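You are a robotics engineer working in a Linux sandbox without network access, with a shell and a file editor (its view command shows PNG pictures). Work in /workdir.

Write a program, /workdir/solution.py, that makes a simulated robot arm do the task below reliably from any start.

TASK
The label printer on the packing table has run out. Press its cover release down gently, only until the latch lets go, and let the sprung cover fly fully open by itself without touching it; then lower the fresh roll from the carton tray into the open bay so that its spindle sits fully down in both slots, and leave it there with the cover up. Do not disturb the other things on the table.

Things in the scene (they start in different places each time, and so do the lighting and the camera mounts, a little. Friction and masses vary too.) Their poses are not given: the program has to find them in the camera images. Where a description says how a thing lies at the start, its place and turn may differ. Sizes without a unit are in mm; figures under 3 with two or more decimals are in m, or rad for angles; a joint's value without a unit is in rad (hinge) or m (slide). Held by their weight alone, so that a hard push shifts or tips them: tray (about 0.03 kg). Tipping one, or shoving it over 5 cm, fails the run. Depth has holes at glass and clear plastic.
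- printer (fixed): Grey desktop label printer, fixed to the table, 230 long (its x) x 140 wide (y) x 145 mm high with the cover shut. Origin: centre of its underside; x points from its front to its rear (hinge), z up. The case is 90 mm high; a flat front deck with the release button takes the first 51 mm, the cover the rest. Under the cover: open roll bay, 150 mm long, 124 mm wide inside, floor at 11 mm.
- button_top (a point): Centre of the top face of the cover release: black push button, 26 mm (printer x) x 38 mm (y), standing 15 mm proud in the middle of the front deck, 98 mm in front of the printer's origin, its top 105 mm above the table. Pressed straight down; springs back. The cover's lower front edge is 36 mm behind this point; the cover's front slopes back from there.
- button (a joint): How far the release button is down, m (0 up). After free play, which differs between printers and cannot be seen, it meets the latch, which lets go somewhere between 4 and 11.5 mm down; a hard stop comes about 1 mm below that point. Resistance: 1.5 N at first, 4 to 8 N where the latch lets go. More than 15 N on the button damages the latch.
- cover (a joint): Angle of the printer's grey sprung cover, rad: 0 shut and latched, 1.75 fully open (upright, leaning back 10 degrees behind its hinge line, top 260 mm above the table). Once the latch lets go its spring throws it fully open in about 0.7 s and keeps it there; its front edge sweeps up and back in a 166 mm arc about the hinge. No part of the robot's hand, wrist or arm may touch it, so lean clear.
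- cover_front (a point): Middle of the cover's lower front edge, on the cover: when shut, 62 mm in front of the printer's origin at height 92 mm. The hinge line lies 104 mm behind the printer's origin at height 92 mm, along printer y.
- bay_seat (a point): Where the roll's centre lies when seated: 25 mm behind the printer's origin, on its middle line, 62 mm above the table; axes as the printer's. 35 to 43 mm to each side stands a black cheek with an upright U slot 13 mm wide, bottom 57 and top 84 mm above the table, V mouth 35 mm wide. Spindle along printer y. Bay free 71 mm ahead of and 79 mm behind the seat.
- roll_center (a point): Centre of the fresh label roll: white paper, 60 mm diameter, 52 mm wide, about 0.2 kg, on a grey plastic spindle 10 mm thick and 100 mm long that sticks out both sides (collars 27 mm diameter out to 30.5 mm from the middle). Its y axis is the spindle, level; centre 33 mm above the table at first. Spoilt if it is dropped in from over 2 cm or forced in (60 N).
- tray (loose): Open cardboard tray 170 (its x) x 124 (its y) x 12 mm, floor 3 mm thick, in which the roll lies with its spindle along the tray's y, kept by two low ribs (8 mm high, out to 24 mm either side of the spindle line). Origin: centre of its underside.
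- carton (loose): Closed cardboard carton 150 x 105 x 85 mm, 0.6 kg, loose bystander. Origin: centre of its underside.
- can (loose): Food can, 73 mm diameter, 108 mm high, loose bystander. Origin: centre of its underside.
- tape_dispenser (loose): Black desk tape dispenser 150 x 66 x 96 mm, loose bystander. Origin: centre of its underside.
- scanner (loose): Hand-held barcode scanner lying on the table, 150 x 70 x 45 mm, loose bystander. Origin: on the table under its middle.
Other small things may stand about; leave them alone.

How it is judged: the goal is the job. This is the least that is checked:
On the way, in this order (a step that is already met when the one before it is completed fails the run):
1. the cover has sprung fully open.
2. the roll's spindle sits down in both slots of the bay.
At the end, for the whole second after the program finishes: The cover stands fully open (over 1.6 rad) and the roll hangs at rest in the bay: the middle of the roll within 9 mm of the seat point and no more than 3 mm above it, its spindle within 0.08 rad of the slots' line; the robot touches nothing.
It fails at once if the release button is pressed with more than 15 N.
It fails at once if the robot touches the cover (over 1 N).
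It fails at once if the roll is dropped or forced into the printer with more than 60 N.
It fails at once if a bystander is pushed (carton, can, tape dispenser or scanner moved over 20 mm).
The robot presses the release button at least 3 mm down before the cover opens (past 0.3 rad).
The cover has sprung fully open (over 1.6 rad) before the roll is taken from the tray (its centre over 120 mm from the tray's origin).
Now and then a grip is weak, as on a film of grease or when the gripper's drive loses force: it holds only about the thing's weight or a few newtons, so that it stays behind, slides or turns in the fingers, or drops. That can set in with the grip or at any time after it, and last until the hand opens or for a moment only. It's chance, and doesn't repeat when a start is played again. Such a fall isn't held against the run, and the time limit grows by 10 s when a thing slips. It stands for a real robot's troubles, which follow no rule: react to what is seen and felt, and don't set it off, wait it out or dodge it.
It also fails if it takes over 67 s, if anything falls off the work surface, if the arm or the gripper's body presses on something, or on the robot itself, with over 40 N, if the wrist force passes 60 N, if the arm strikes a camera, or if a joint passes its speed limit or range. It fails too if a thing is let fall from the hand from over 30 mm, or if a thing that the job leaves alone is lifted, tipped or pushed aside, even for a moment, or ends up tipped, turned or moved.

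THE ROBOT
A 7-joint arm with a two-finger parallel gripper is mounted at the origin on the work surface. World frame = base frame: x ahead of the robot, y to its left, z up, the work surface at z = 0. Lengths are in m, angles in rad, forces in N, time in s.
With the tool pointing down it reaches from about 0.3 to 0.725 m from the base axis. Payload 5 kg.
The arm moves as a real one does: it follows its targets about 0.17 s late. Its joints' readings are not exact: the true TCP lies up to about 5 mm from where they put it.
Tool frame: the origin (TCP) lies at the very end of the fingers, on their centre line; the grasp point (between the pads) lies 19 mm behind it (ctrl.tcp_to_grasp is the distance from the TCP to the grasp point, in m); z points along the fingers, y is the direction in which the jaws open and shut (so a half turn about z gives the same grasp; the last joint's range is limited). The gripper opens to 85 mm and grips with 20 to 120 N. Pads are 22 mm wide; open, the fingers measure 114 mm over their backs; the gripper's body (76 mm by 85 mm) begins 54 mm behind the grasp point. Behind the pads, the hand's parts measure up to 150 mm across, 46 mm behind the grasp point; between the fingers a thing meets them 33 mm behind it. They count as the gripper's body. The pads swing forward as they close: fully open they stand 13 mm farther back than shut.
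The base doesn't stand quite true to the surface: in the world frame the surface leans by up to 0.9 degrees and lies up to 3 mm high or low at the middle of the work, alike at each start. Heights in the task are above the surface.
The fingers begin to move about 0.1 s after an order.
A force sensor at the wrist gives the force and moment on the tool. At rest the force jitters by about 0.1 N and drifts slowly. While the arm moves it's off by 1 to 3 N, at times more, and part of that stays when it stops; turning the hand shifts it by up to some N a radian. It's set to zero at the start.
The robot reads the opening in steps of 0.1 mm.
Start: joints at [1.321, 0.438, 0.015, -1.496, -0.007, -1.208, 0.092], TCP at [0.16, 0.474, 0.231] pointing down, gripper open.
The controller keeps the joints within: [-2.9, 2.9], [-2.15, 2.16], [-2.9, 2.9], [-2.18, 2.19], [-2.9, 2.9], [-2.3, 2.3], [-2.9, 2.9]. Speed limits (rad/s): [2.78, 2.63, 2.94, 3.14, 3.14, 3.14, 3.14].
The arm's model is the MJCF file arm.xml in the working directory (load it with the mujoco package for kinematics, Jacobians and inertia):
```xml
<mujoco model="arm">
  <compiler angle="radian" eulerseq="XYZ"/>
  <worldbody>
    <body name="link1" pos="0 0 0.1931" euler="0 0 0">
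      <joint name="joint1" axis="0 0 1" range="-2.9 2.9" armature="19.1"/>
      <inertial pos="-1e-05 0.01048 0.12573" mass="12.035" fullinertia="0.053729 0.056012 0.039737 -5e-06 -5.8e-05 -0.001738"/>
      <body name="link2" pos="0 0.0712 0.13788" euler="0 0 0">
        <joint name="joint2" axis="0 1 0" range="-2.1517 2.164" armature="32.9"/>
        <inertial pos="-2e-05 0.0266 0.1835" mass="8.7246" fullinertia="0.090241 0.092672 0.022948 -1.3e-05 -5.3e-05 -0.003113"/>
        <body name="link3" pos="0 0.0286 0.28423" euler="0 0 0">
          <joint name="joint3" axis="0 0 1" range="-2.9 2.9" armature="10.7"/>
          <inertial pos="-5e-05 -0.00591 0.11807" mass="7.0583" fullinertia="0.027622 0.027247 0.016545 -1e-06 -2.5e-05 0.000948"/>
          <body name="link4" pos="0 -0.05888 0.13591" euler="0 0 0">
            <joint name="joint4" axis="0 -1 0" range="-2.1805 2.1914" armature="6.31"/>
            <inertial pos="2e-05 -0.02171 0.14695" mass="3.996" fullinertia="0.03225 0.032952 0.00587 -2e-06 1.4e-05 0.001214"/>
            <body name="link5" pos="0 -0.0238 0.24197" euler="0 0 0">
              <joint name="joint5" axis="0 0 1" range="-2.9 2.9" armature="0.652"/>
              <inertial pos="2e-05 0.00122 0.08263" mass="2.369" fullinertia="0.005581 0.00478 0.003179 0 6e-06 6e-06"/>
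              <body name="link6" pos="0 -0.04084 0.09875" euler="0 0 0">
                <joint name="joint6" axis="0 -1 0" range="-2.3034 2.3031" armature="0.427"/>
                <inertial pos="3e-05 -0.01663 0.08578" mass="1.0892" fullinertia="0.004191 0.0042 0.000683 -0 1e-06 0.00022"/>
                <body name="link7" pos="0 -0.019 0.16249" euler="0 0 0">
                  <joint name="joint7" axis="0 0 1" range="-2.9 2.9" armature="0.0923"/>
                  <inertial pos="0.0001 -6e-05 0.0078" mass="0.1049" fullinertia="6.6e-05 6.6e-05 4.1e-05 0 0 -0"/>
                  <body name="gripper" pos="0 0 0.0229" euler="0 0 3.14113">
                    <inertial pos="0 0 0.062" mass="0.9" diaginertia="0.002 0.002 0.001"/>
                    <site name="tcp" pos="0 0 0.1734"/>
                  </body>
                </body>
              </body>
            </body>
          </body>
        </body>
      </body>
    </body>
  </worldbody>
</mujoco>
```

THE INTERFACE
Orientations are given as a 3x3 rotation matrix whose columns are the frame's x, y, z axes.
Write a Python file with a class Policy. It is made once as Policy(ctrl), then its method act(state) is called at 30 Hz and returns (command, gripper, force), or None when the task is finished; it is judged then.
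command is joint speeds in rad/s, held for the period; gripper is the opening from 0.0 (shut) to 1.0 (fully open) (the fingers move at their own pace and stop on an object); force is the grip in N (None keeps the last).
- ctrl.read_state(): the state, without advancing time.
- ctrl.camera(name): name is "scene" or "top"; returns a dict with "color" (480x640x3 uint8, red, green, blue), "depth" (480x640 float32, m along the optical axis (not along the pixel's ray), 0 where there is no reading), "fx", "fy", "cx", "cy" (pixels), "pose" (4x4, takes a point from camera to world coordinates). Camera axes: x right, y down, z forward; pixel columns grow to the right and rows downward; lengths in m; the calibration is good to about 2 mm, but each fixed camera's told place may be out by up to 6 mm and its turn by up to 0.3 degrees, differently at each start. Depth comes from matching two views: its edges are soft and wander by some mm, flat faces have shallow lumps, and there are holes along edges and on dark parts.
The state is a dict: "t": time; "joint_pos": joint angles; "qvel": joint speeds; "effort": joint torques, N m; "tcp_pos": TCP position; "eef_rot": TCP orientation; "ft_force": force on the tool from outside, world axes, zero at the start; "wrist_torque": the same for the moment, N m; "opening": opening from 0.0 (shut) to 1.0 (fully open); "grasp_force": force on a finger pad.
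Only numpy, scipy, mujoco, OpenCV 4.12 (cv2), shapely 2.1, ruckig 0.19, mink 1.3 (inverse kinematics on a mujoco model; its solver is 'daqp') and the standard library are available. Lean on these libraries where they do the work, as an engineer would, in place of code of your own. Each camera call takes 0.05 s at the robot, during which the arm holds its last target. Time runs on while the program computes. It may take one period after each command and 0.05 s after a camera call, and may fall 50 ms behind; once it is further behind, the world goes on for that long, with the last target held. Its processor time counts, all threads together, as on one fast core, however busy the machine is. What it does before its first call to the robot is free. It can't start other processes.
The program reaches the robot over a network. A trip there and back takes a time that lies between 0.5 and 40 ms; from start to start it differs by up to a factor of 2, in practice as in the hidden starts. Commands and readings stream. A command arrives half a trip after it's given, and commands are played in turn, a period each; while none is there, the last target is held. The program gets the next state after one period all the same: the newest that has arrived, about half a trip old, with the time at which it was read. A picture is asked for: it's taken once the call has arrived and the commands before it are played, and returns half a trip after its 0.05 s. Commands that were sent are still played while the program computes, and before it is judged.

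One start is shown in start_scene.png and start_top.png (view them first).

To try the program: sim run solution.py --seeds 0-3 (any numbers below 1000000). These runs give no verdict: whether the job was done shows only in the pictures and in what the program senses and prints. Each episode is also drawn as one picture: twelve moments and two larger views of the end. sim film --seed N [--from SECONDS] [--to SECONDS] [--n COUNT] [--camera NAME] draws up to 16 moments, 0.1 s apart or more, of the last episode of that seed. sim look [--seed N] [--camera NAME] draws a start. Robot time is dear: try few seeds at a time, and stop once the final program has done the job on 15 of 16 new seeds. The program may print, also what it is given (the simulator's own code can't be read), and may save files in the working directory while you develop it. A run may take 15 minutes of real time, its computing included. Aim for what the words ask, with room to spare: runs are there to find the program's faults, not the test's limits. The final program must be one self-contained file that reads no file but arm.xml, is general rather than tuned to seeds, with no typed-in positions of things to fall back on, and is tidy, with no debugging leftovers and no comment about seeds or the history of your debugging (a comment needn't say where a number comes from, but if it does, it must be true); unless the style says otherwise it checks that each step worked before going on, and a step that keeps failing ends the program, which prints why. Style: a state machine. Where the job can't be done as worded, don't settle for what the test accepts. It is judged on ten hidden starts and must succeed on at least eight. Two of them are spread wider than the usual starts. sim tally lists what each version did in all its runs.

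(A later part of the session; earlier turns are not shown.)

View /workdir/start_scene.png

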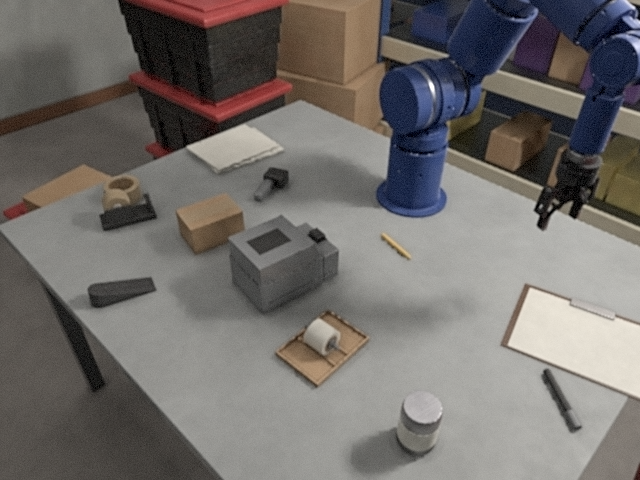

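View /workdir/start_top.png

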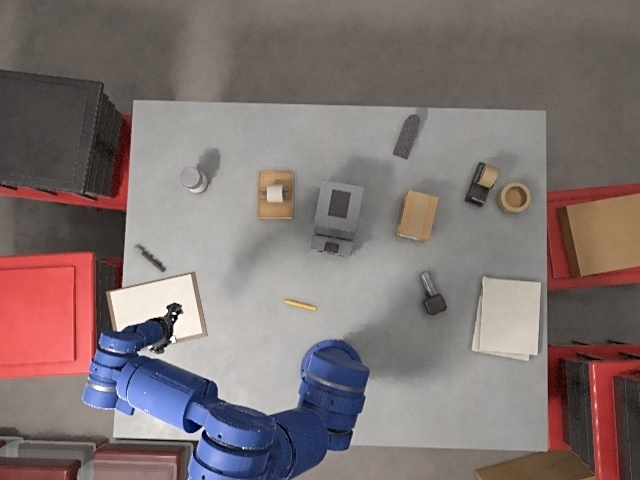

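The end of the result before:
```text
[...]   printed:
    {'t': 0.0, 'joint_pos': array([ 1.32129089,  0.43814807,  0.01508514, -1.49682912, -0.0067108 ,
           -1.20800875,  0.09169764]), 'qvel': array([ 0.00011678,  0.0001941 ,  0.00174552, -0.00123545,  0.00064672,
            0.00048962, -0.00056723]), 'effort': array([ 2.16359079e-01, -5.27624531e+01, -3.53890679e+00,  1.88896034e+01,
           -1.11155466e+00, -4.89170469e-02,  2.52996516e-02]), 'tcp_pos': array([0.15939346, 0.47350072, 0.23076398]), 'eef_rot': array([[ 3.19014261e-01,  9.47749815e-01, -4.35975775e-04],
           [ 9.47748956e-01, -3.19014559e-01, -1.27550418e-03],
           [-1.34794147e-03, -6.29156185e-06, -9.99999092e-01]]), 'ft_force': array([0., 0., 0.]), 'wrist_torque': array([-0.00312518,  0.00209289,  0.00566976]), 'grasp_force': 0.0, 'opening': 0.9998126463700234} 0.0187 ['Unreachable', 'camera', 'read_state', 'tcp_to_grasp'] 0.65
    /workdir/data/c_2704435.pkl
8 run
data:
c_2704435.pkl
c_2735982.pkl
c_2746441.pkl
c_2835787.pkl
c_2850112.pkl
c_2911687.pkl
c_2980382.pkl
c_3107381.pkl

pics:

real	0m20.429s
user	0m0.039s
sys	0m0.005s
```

```bash
cd /workdir; i=0; for n in 2911687 2735982 2850112 2980382 2746441 2835787 3107381 2704435; do mv data/c_$n.pkl data/s$i.pkl; i=$((i+1)); done; ls . data pics
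cat > v.py <<'E'
import pickle,numpy as np,cv2
np.set_printoptions(precision=4,suppress=True)
D=[pickle.load(open(f'data/s{i}.pkl','rb')) for i in range(8)]
for d in D[:3]:
  for n in('top','scene'):
    c=d[n][0];print(n,c['fx'],c['fy'],c['cx'],c['cy']);print(c['pose'])
    z=np.array([c['depth'] for c in d[n]]);ok=(z>0).all(0);print('temporal sd',np.median(z.std(0)[ok]))
for n in('top','scene'):
  im=[d[n][0]['color'][...,::-1] for d in D]+[np.zeros((480,640,3),np.uint8)]
  cv2.imwrite(f'pics/all_{n}.png',np.vstack([np.hstack(im[i:i+3]) for i in(0,3,6)]))
E
python3 v.py
```

View /workdir/pics/all_top.png

View /workdir/pics/all_scene.png

```text
.:
arm.xml
cap.py
data
pics
start_scene.png
start_top.png

data:
s0.pkl
s1.pkl
s2.pkl
s3.pkl
s4.pkl
s5.pkl
s6.pkl
s7.pkl

pics:
top 453.82966747587045 453.82966747587045 323.39162398431034 248.90113800944806
[[-0.0073 -0.9958  0.0912  0.2912]
 [-1.      0.0078  0.0046  0.0134]
 [-0.0053 -0.0912 -0.9958  1.5874]
 [ 0.      0.      0.      1.    ]]
temporal sd 0.0043499875
scene 525.9528094001104 525.9528094001104 321.47200569691745 243.82111717572485
[[-0.6871  0.4679 -0.5559  1.1544]
 [ 0.7265  0.4538 -0.516   0.7257]
 [ 0.0108 -0.7584 -0.6517  0.9518]
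 [ 0.      0.      0.      1.    ]]
temporal sd 0.003590389
top 453.82966747587045 453.82966747587045 323.39162398431034 248.90113800944806
[[-0.0201 -0.995   0.0983  0.2736]
 [-0.9997  0.021   0.0082  0.0239]
 [-0.0102 -0.0981 -0.9951  1.6085]
 [ 0.      0.      0.      1.    ]]
temporal sd 0.0045116395
scene 525.9528094001104 525.9528094001104 321.47200569691745 243.82111717572485
[[-0.6705  0.4743 -0.5705  1.1573]
 [ 0.7418  0.4382 -0.5077  0.7045]
 [ 0.0092 -0.7636 -0.6457  0.9133]
 [ 0.      0.      0.      1.    ]]
temporal sd 0.0034700364
top 453.82966747587045 453.82966747587045 323.39162398431034 248.90113800944806
[[ 0.0145 -0.9953  0.096   0.285 ]
 [-0.9998 -0.0158 -0.0122  0.0408]
 [ 0.0137 -0.0958 -0.9953  1.6139]
 [ 0.      0.      0.      1.    ]]
temporal sd 0.004572992
scene 525.9528094001104 525.9528094001104 321.47200569691745 243.82111717572485
[[-0.6797  0.4805 -0.5542  1.1737]
 [ 0.7333  0.4281 -0.5282  0.7319]
 [-0.0165 -0.7654 -0.6433  0.9376]
 [ 0.      0.      0.      1.    ]]
temporal sd 0.003688513
```

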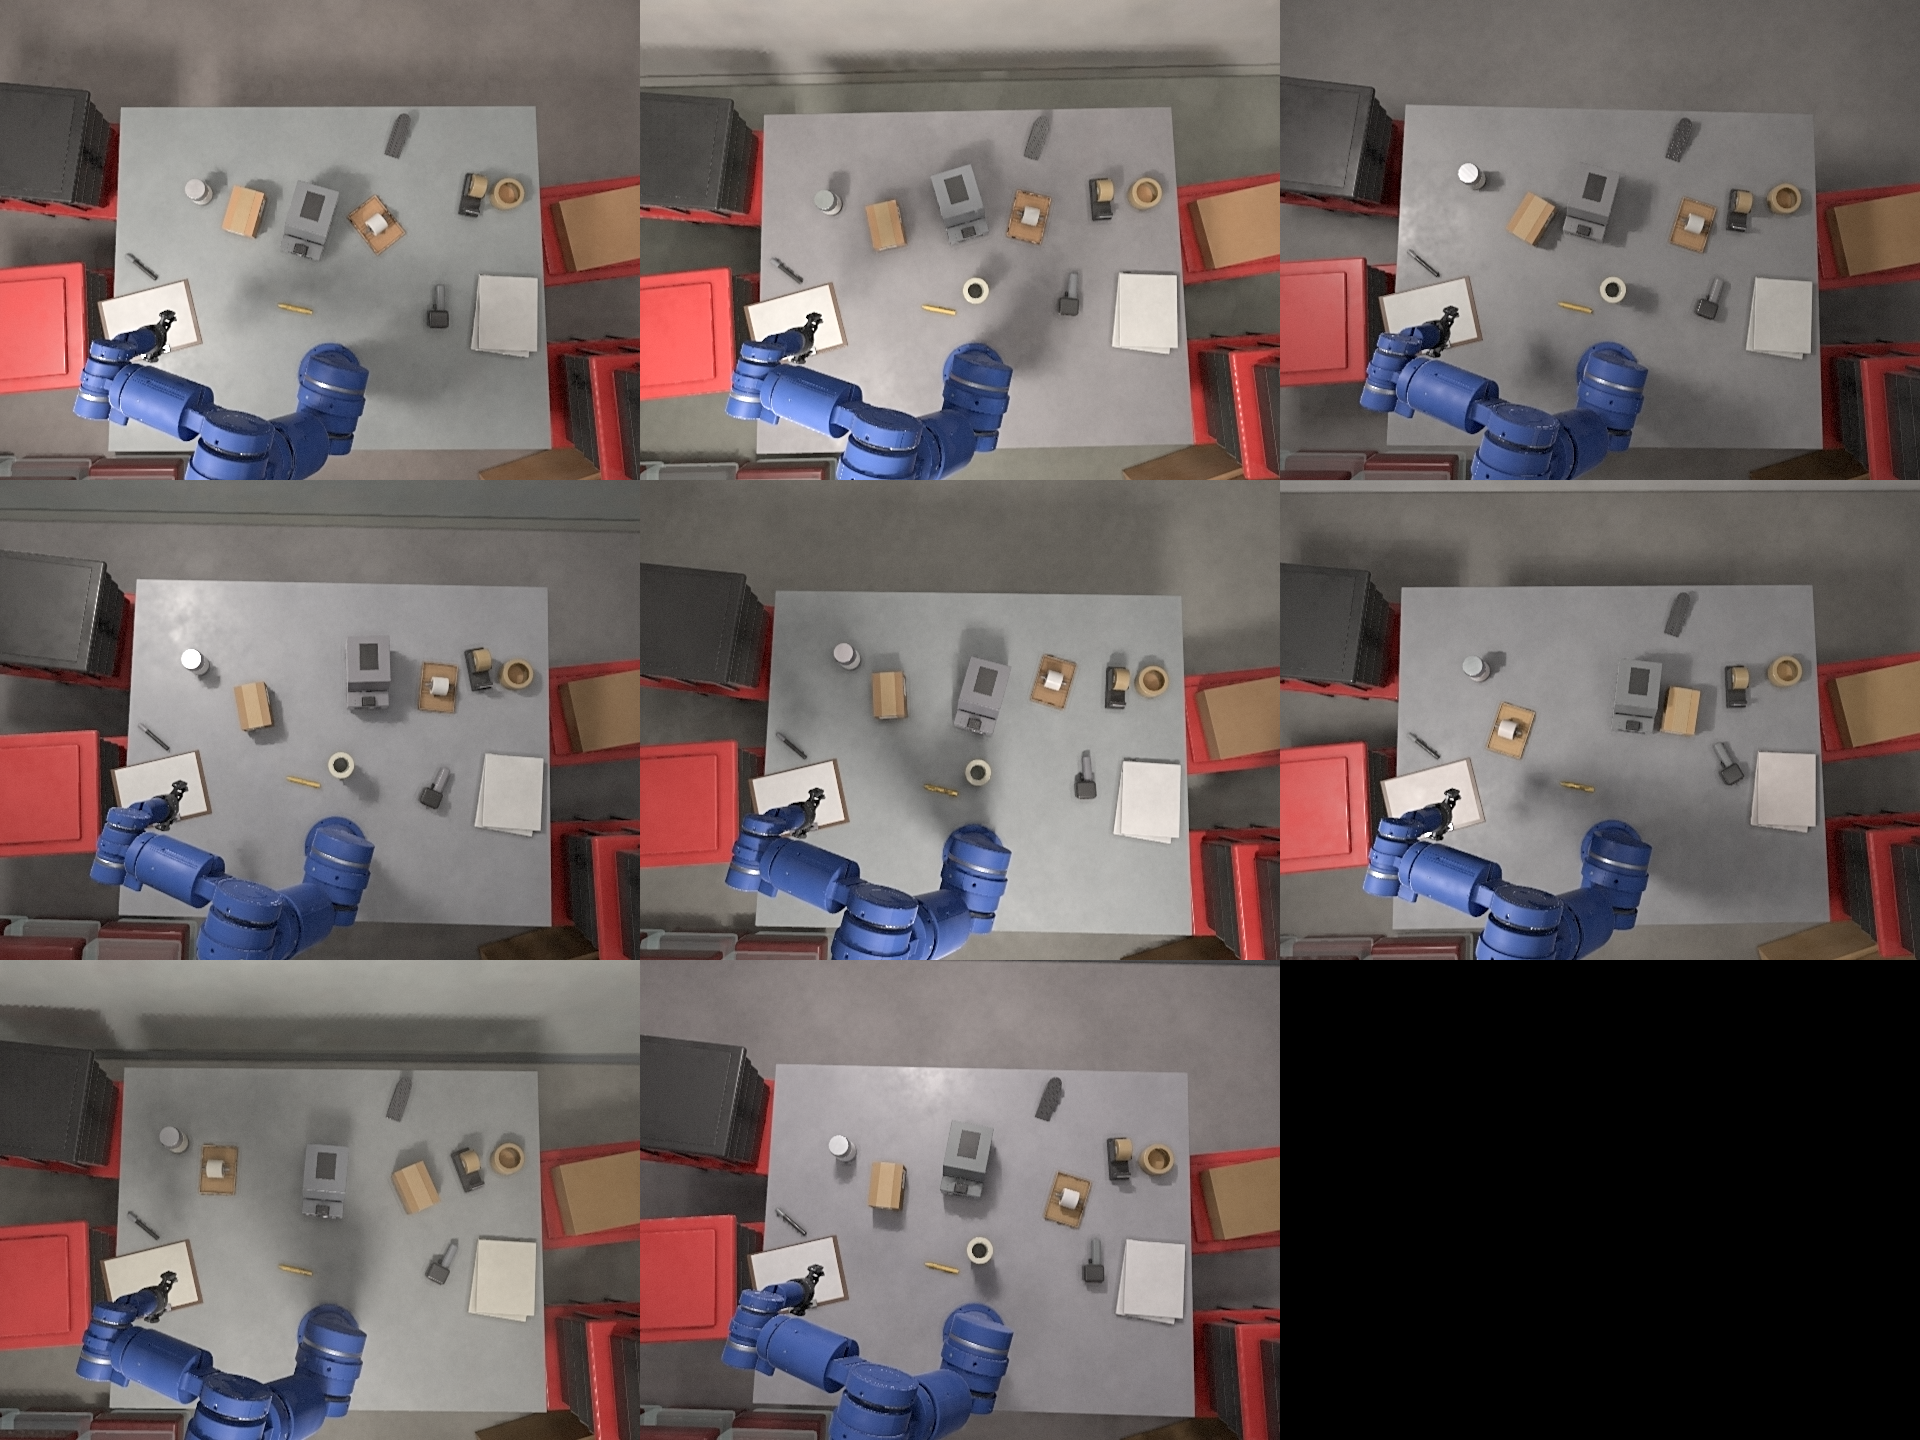

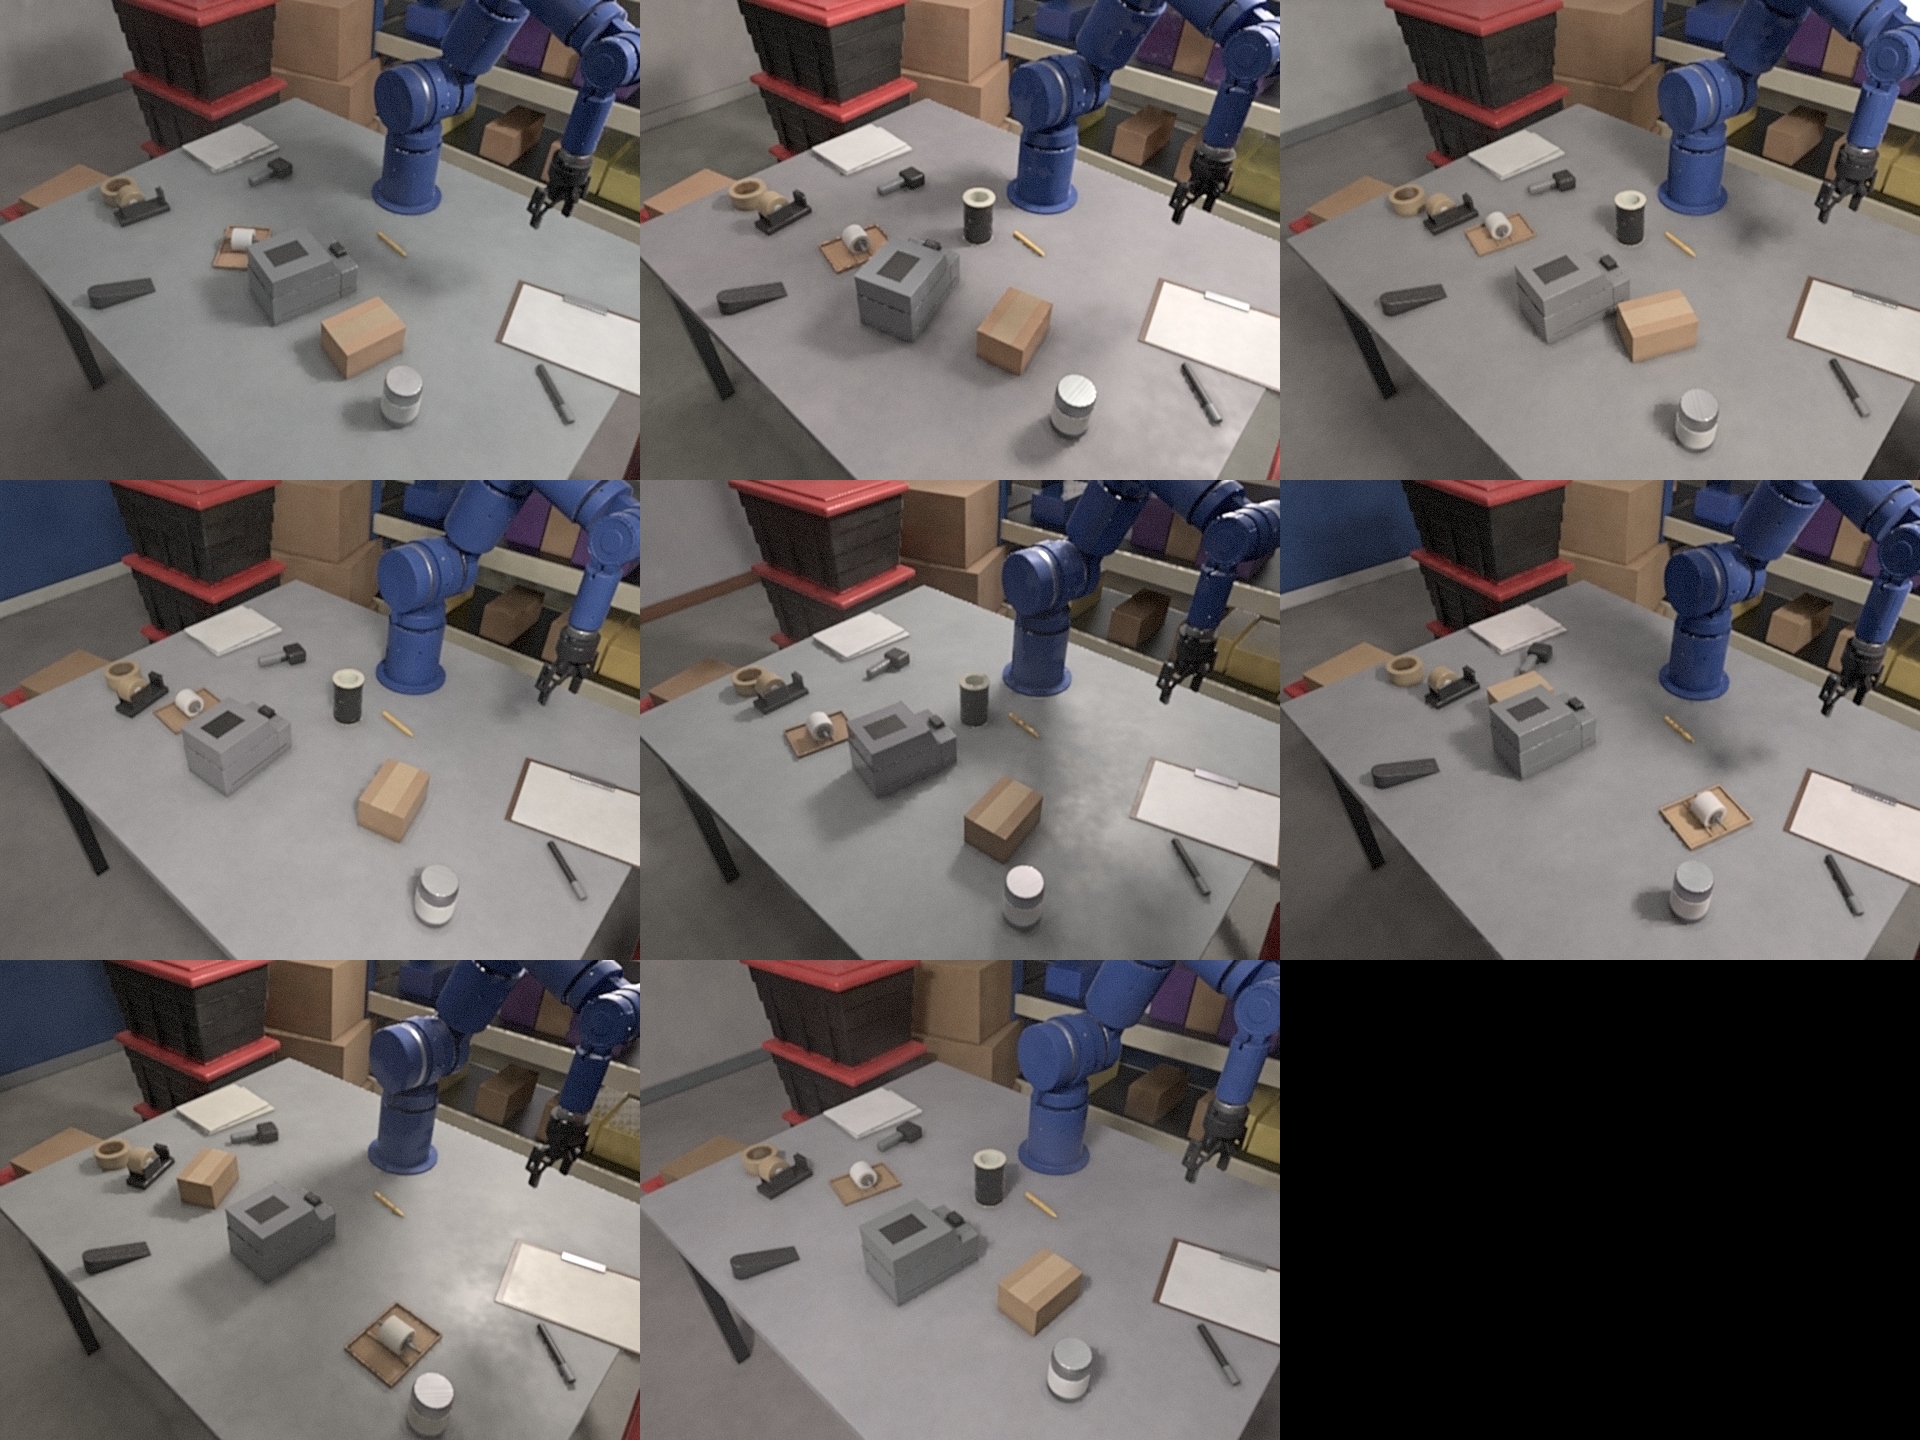

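```bash
cd /workdir; cat > v2.py <<'E'
import pickle,numpy as np,cv2
np.set_printoptions(precision=4,suppress=True)
def fuse(fr):
    z=np.array([c['depth'] for c in fr]);n=(z>0).sum(0);d=z.sum(0)/np.maximum(n,1);d[n<2]=np.nan
    c=fr[0];v,u=np.mgrid[:480,:640]
    P=np.stack([(u-c['cx'])/c['fx']*d,(v-c['cy'])/c['fy']*d,d],-1)@c['pose'][:3,:3].T+c['pose'][:3,3]
    return P,np.mean([c['color'] for c in fr],0)
rows=[]
for i in range(8):
  d=pickle.load(open(f'data/s{i}.pkl','rb'));row=[]
  for n in('top','scene'):
    P,C=fuse(d[n]);m=(abs(P[...,2])<.03)&(P[...,0]>.2)&(P[...,0]<.8)&(abs(P[...,1])<.5)
    p=P[m]
    for t in(.02,.008,.005,.005):
      A=np.c_[p[:,0]-.5,p[:,1],np.ones(len(p))];k=np.linalg.lstsq(A,p[:,2],rcond=None)[0];r=p[:,2]-A@k;p=p[abs(r)<t]
    print(i,n,k,r.std())
    H=P[...,2]-(k[0]*(P[...,0]-.5)+k[1]*P[...,1]+k[2])
    Hc=cv2.applyColorMap(np.clip((np.nan_to_num(H)+.01)/.17*255,0,255).astype(np.uint8),cv2.COLORMAP_TURBO);Hc[np.isnan(H)]=0
    sl=(slice(150,280),slice(270,440)) if n=='top' else (slice(200,350),slice(170,366))
    for im in(C[...,::-1].astype(np.uint8),Hc): row.append(cv2.resize(im[sl],(510,390),interpolation=cv2.INTER_CUBIC))
  rows.append(np.hstack(row))
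cv2.imwrite('pics/a.png',np.vstack(rows[:4]))
E
python3 v2.py
```

View /workdir/pics/a.png

```text
0 top [0.0022 0.0079 0.0119] 0.0024140171565380244
0 scene [-0.002   0.0099  0.0011] 0.002052287672567172
1 top [ 0.0017  0.0097 -0.0062] 0.0024372629538376156
1 scene [ 0.0037  0.0087 -0.0013] 0.0020418470473629775
2 top [0.0054 0.0064 0.0028] 0.002462338120913666
2 scene [ 0.0003  0.0118 -0.001 ] 0.002184136045189443
3 top [0.0021 0.0035 0.0029] 0.002409575747367472
3 scene [ 0.0044  0.0043 -0.0024] 0.0020796582273783374
4 top [-0.0002  0.0064 -0.0024] 0.002493843831368093
4 scene [-0.0002  0.0061  0.0062] 0.002188945326452558
5 top [0.0026 0.006  0.0046] 0.002444074754562812
5 scene [-0.0001  0.0042  0.0039] 0.0020641714660077698
6 top [0.0017 0.0019 0.0044] 0.0024328297406744927
6 scene [ 0.0033  0.0065 -0.0007] 0.002134609845321278
7 top [0.0064 0.0055 0.0036] 0.002435808182177725
7 scene [-0.002   0.0056  0.0045] 0.002010599941039959
```

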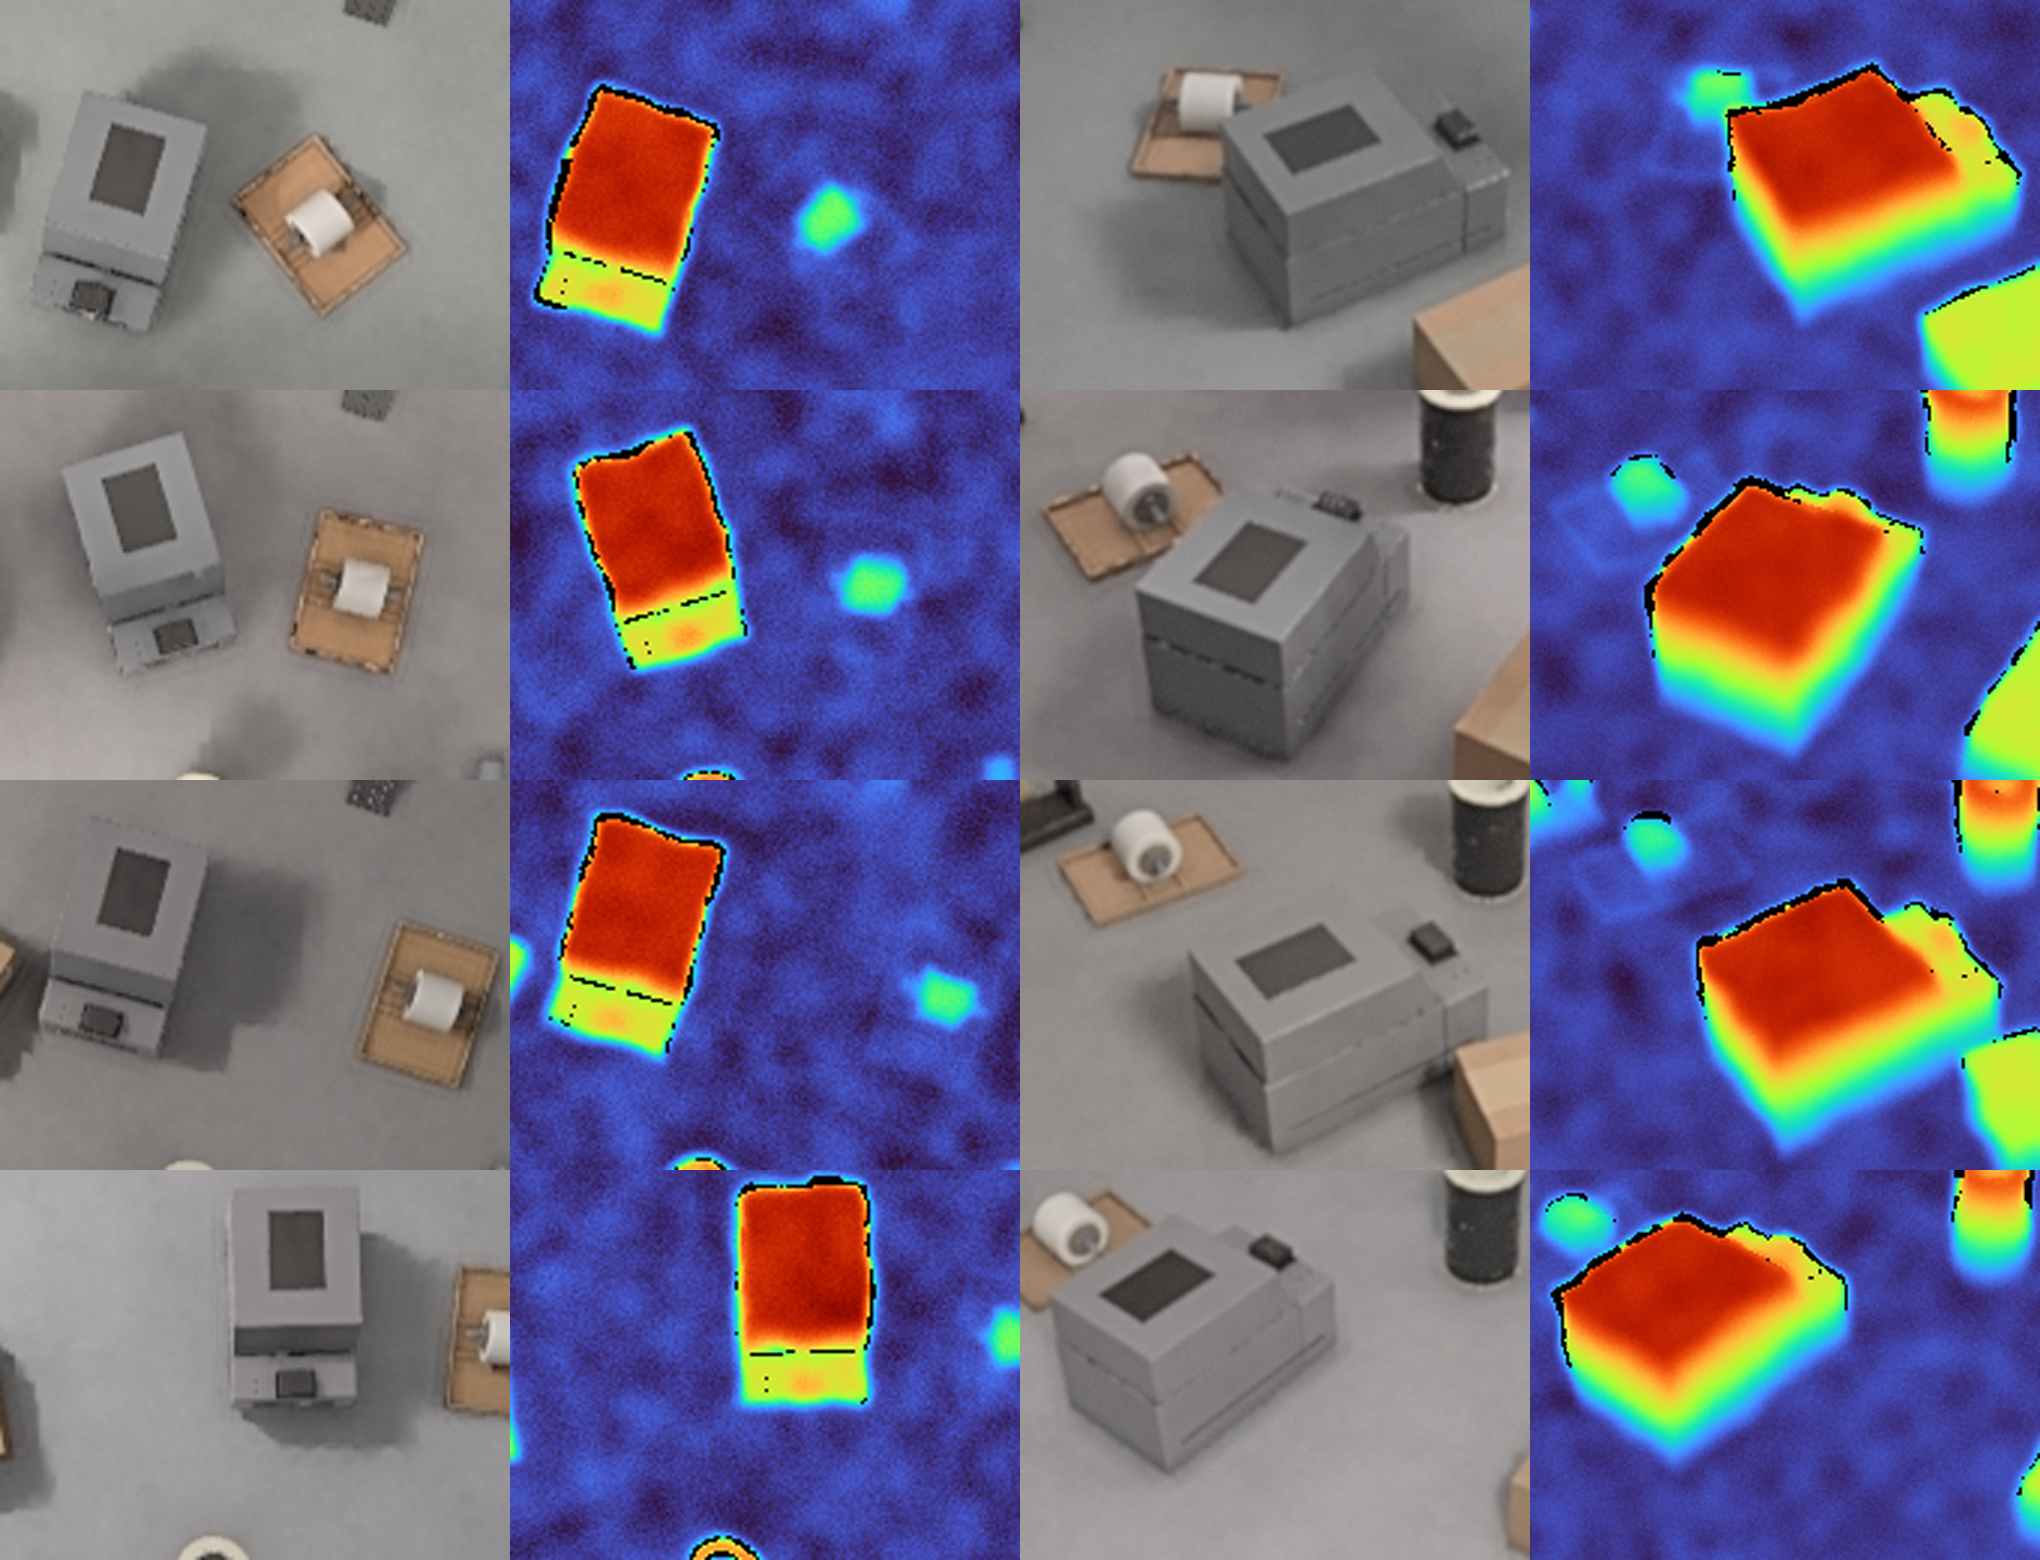

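```bash
cd /workdir; cat > v3.py <<'E'
import pickle,numpy as np,cv2
from scipy import ndimage as ni, optimize as op
np.set_printoptions(precision=4,suppress=True)
exec(open('v2.py').read().split('rows=[]')[0])
acc={.145:[],.105:[],.09:[]}
for i in range(8):
  d=pickle.load(open(f'data/s{i}.pkl','rb'))
  for n in('top','scene'):
    P,C=fuse(d[n]);c=d[n][0];m=(abs(P[...,2])<.03)&(P[...,0]>.2)&(P[...,0]<.8)&(abs(P[...,1])<.5);p=P[m]
    for t in(.02,.008,.005,.005):
      A=np.c_[p[:,0]-.5,p[:,1],np.ones(len(p))];k=np.linalg.lstsq(A,p[:,2],rcond=None)[0];r=p[:,2]-A@k;p=p[abs(r)<t]
    pl=lambda x,y:k[0]*(x-.5)+k[1]*y+k[2]
    H=P[...,2]-pl(P[...,0],P[...,1]);G=C.mean(2)
    def samp(x,y,a,X,Y,h):
      wx=x+np.cos(a)*X-np.sin(a)*Y;wy=y+np.sin(a)*X+np.cos(a)*Y
      q=(np.stack([wx,wy,h+pl(wx,wy)],-1)-c['pose'][:3,3])@c['pose'][:3,:3]
      return ni.map_coordinates(G,[q[...,1]/q[...,2]*c['fy']+c['cy'],q[...,0]/q[...,2]*c['fx']+c['cx']],order=1)
    if n=='top':
      m=(abs(H-.145)<.012)&(P[...,0]>.35)&(P[...,0]<.8)&(abs(P[...,1])<.3);(x,y),wh,a=cv2.minAreaRect(P[m][:,:2].astype('f4'));a=np.radians((a+45)%90-45);hh=np.median(H[m])
    X,Y=np.mgrid[-.055:.055:.001,-.04:.04:.001]
    def f(v):
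      s=samp(*v[:3],X,Y,.145);mk=1/(1+np.exp((abs(X)-v[3])/.0008))/(1+np.exp((abs(Y)-v[4])/.0008));return (s-v[5]*100+v[6]*100*mk).ravel()
    v=op.least_squares(f,[x,y,a,.04,.025,1.3,.6],x_scale=[.001,.001,.02,.001,.001,.1,.1]).x
    print(i,n,v,hh, (v-vt)[:3] if n=='scene' else '')
    if n=='top':
      vt=v;X,Y=np.mgrid[.11:-.17:-.0004,.1:-.1:-.0004]
      for h in acc: acc[h].append(samp(*v[:3],X,Y,h))
out=[]
for h in acc:
  a=np.array(acc[h]);out.append(a.mean(0)*1.5)
  from scipy.signal import find_peaks
  for nm,sl in(('mid',slice(220,280)),('side',slice(330,400))):
    g=abs(np.gradient(a[:,:,sl].mean(2),axis=1)).mean(0);pk=find_peaks(ni.gaussian_filter1d(g,2),height=.8)[0];print(h,nm,'x',X[pk,0],g[pk].round(1))
  for nm,sl in(('cover',slice(200,350)),('deck',slice(590,630))):
    g=abs(np.gradient(a[:,sl].mean(1),axis=1)).mean(0);pk=find_peaks(ni.gaussian_filter1d(g,2),height=.8)[0];print(h,nm,'y',Y[0,pk],g[pk].round(1))
cv2.imwrite('pics/a.png',np.hstack(out).clip(0,255).astype('u1'))
E
python3 v3.py
```

View /workdir/pics/a.png

```text
0 top [ 0.5607  0.0552 -0.2924  0.0433  0.0306  1.4662  0.6603] 0.14381254259983425 
0 scene [ 0.5477  0.0506 -0.2938  0.0437  0.0301  1.2828  0.5385] 0.14381254259983425 [-0.013  -0.0047 -0.0014]
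1 top [0.6168 0.0563 0.2695 0.0439 0.031  1.4573 0.632 ] 0.14485438294356057 
1 scene [0.6238 0.0484 0.2655 0.043  0.0298 1.4292 0.6351] 0.14485438294356057 [ 0.0071 -0.0079 -0.004 ]
2 top [ 0.6303  0.0563 -0.2433  0.0439  0.0307  1.26    0.6261] 0.14401044436866653 
2 scene [ 0.6225  0.063  -0.2483  0.0434  0.0298  1.4354  0.5973] 0.14401044436866653 [-0.0078  0.0067 -0.0049]
3 top [ 0.6459 -0.0983  0.0406  0.0439  0.0302  1.4144  0.6967] 0.14574078457064737 
3 scene [ 0.6444 -0.0959  0.047   0.0432  0.03    1.3887  0.7739] 0.14574078457064737 [-0.0015  0.0024  0.0065]
4 top [ 0.5836 -0.0316 -0.2567  0.0439  0.0311  1.424   0.5576] 0.14276797116632717 
4 scene [ 0.5874 -0.0289 -0.2555  0.0432  0.03    1.2924  0.4524] 0.14276797116632717 [0.0038 0.0027 0.0012]
5 top [ 0.5652 -0.092  -0.1353  0.0436  0.0308  1.2854  0.5978] 0.14419764250589787 
5 scene [ 0.5693 -0.0963 -0.1253  0.0436  0.0291  1.3306  0.5622] 0.14419764250589787 [ 0.0041 -0.0043  0.01  ]
6 top [ 0.5676  0.0107 -0.0697  0.0431  0.0309  1.2529  0.5221] 0.14453267520426832 
6 scene [ 0.5717  0.0108 -0.0744  0.0432  0.0302  1.3387  0.5789] 0.14453267520426832 [ 0.0041  0.0001 -0.0047]
7 top [ 0.6289  0.0319 -0.1662  0.0441  0.0313  1.5001  0.4838] 0.14300325516750406 
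7 scene [ 0.6262  0.0373 -0.1698  0.0433  0.0301  1.2833  0.5919] 0.14300325516750406 [-0.0028  0.0054 -0.0036]
Traceback (most recent call last):
  File "/workdir/v3.py", line 33, in <module>
    g=abs(np.gradient(a[:,:,sl].mean(2),axis=1)).mean(0);pk=find_peaks(ni.gaussian_filter1d(g,2),height=.8)[0];print(h,nm,'x',X[pk,0],g[pk].round(1))
                                                                                                                              ~^^^^^^
IndexError: index 166 is out of bounds for axis 0 with size 110
```

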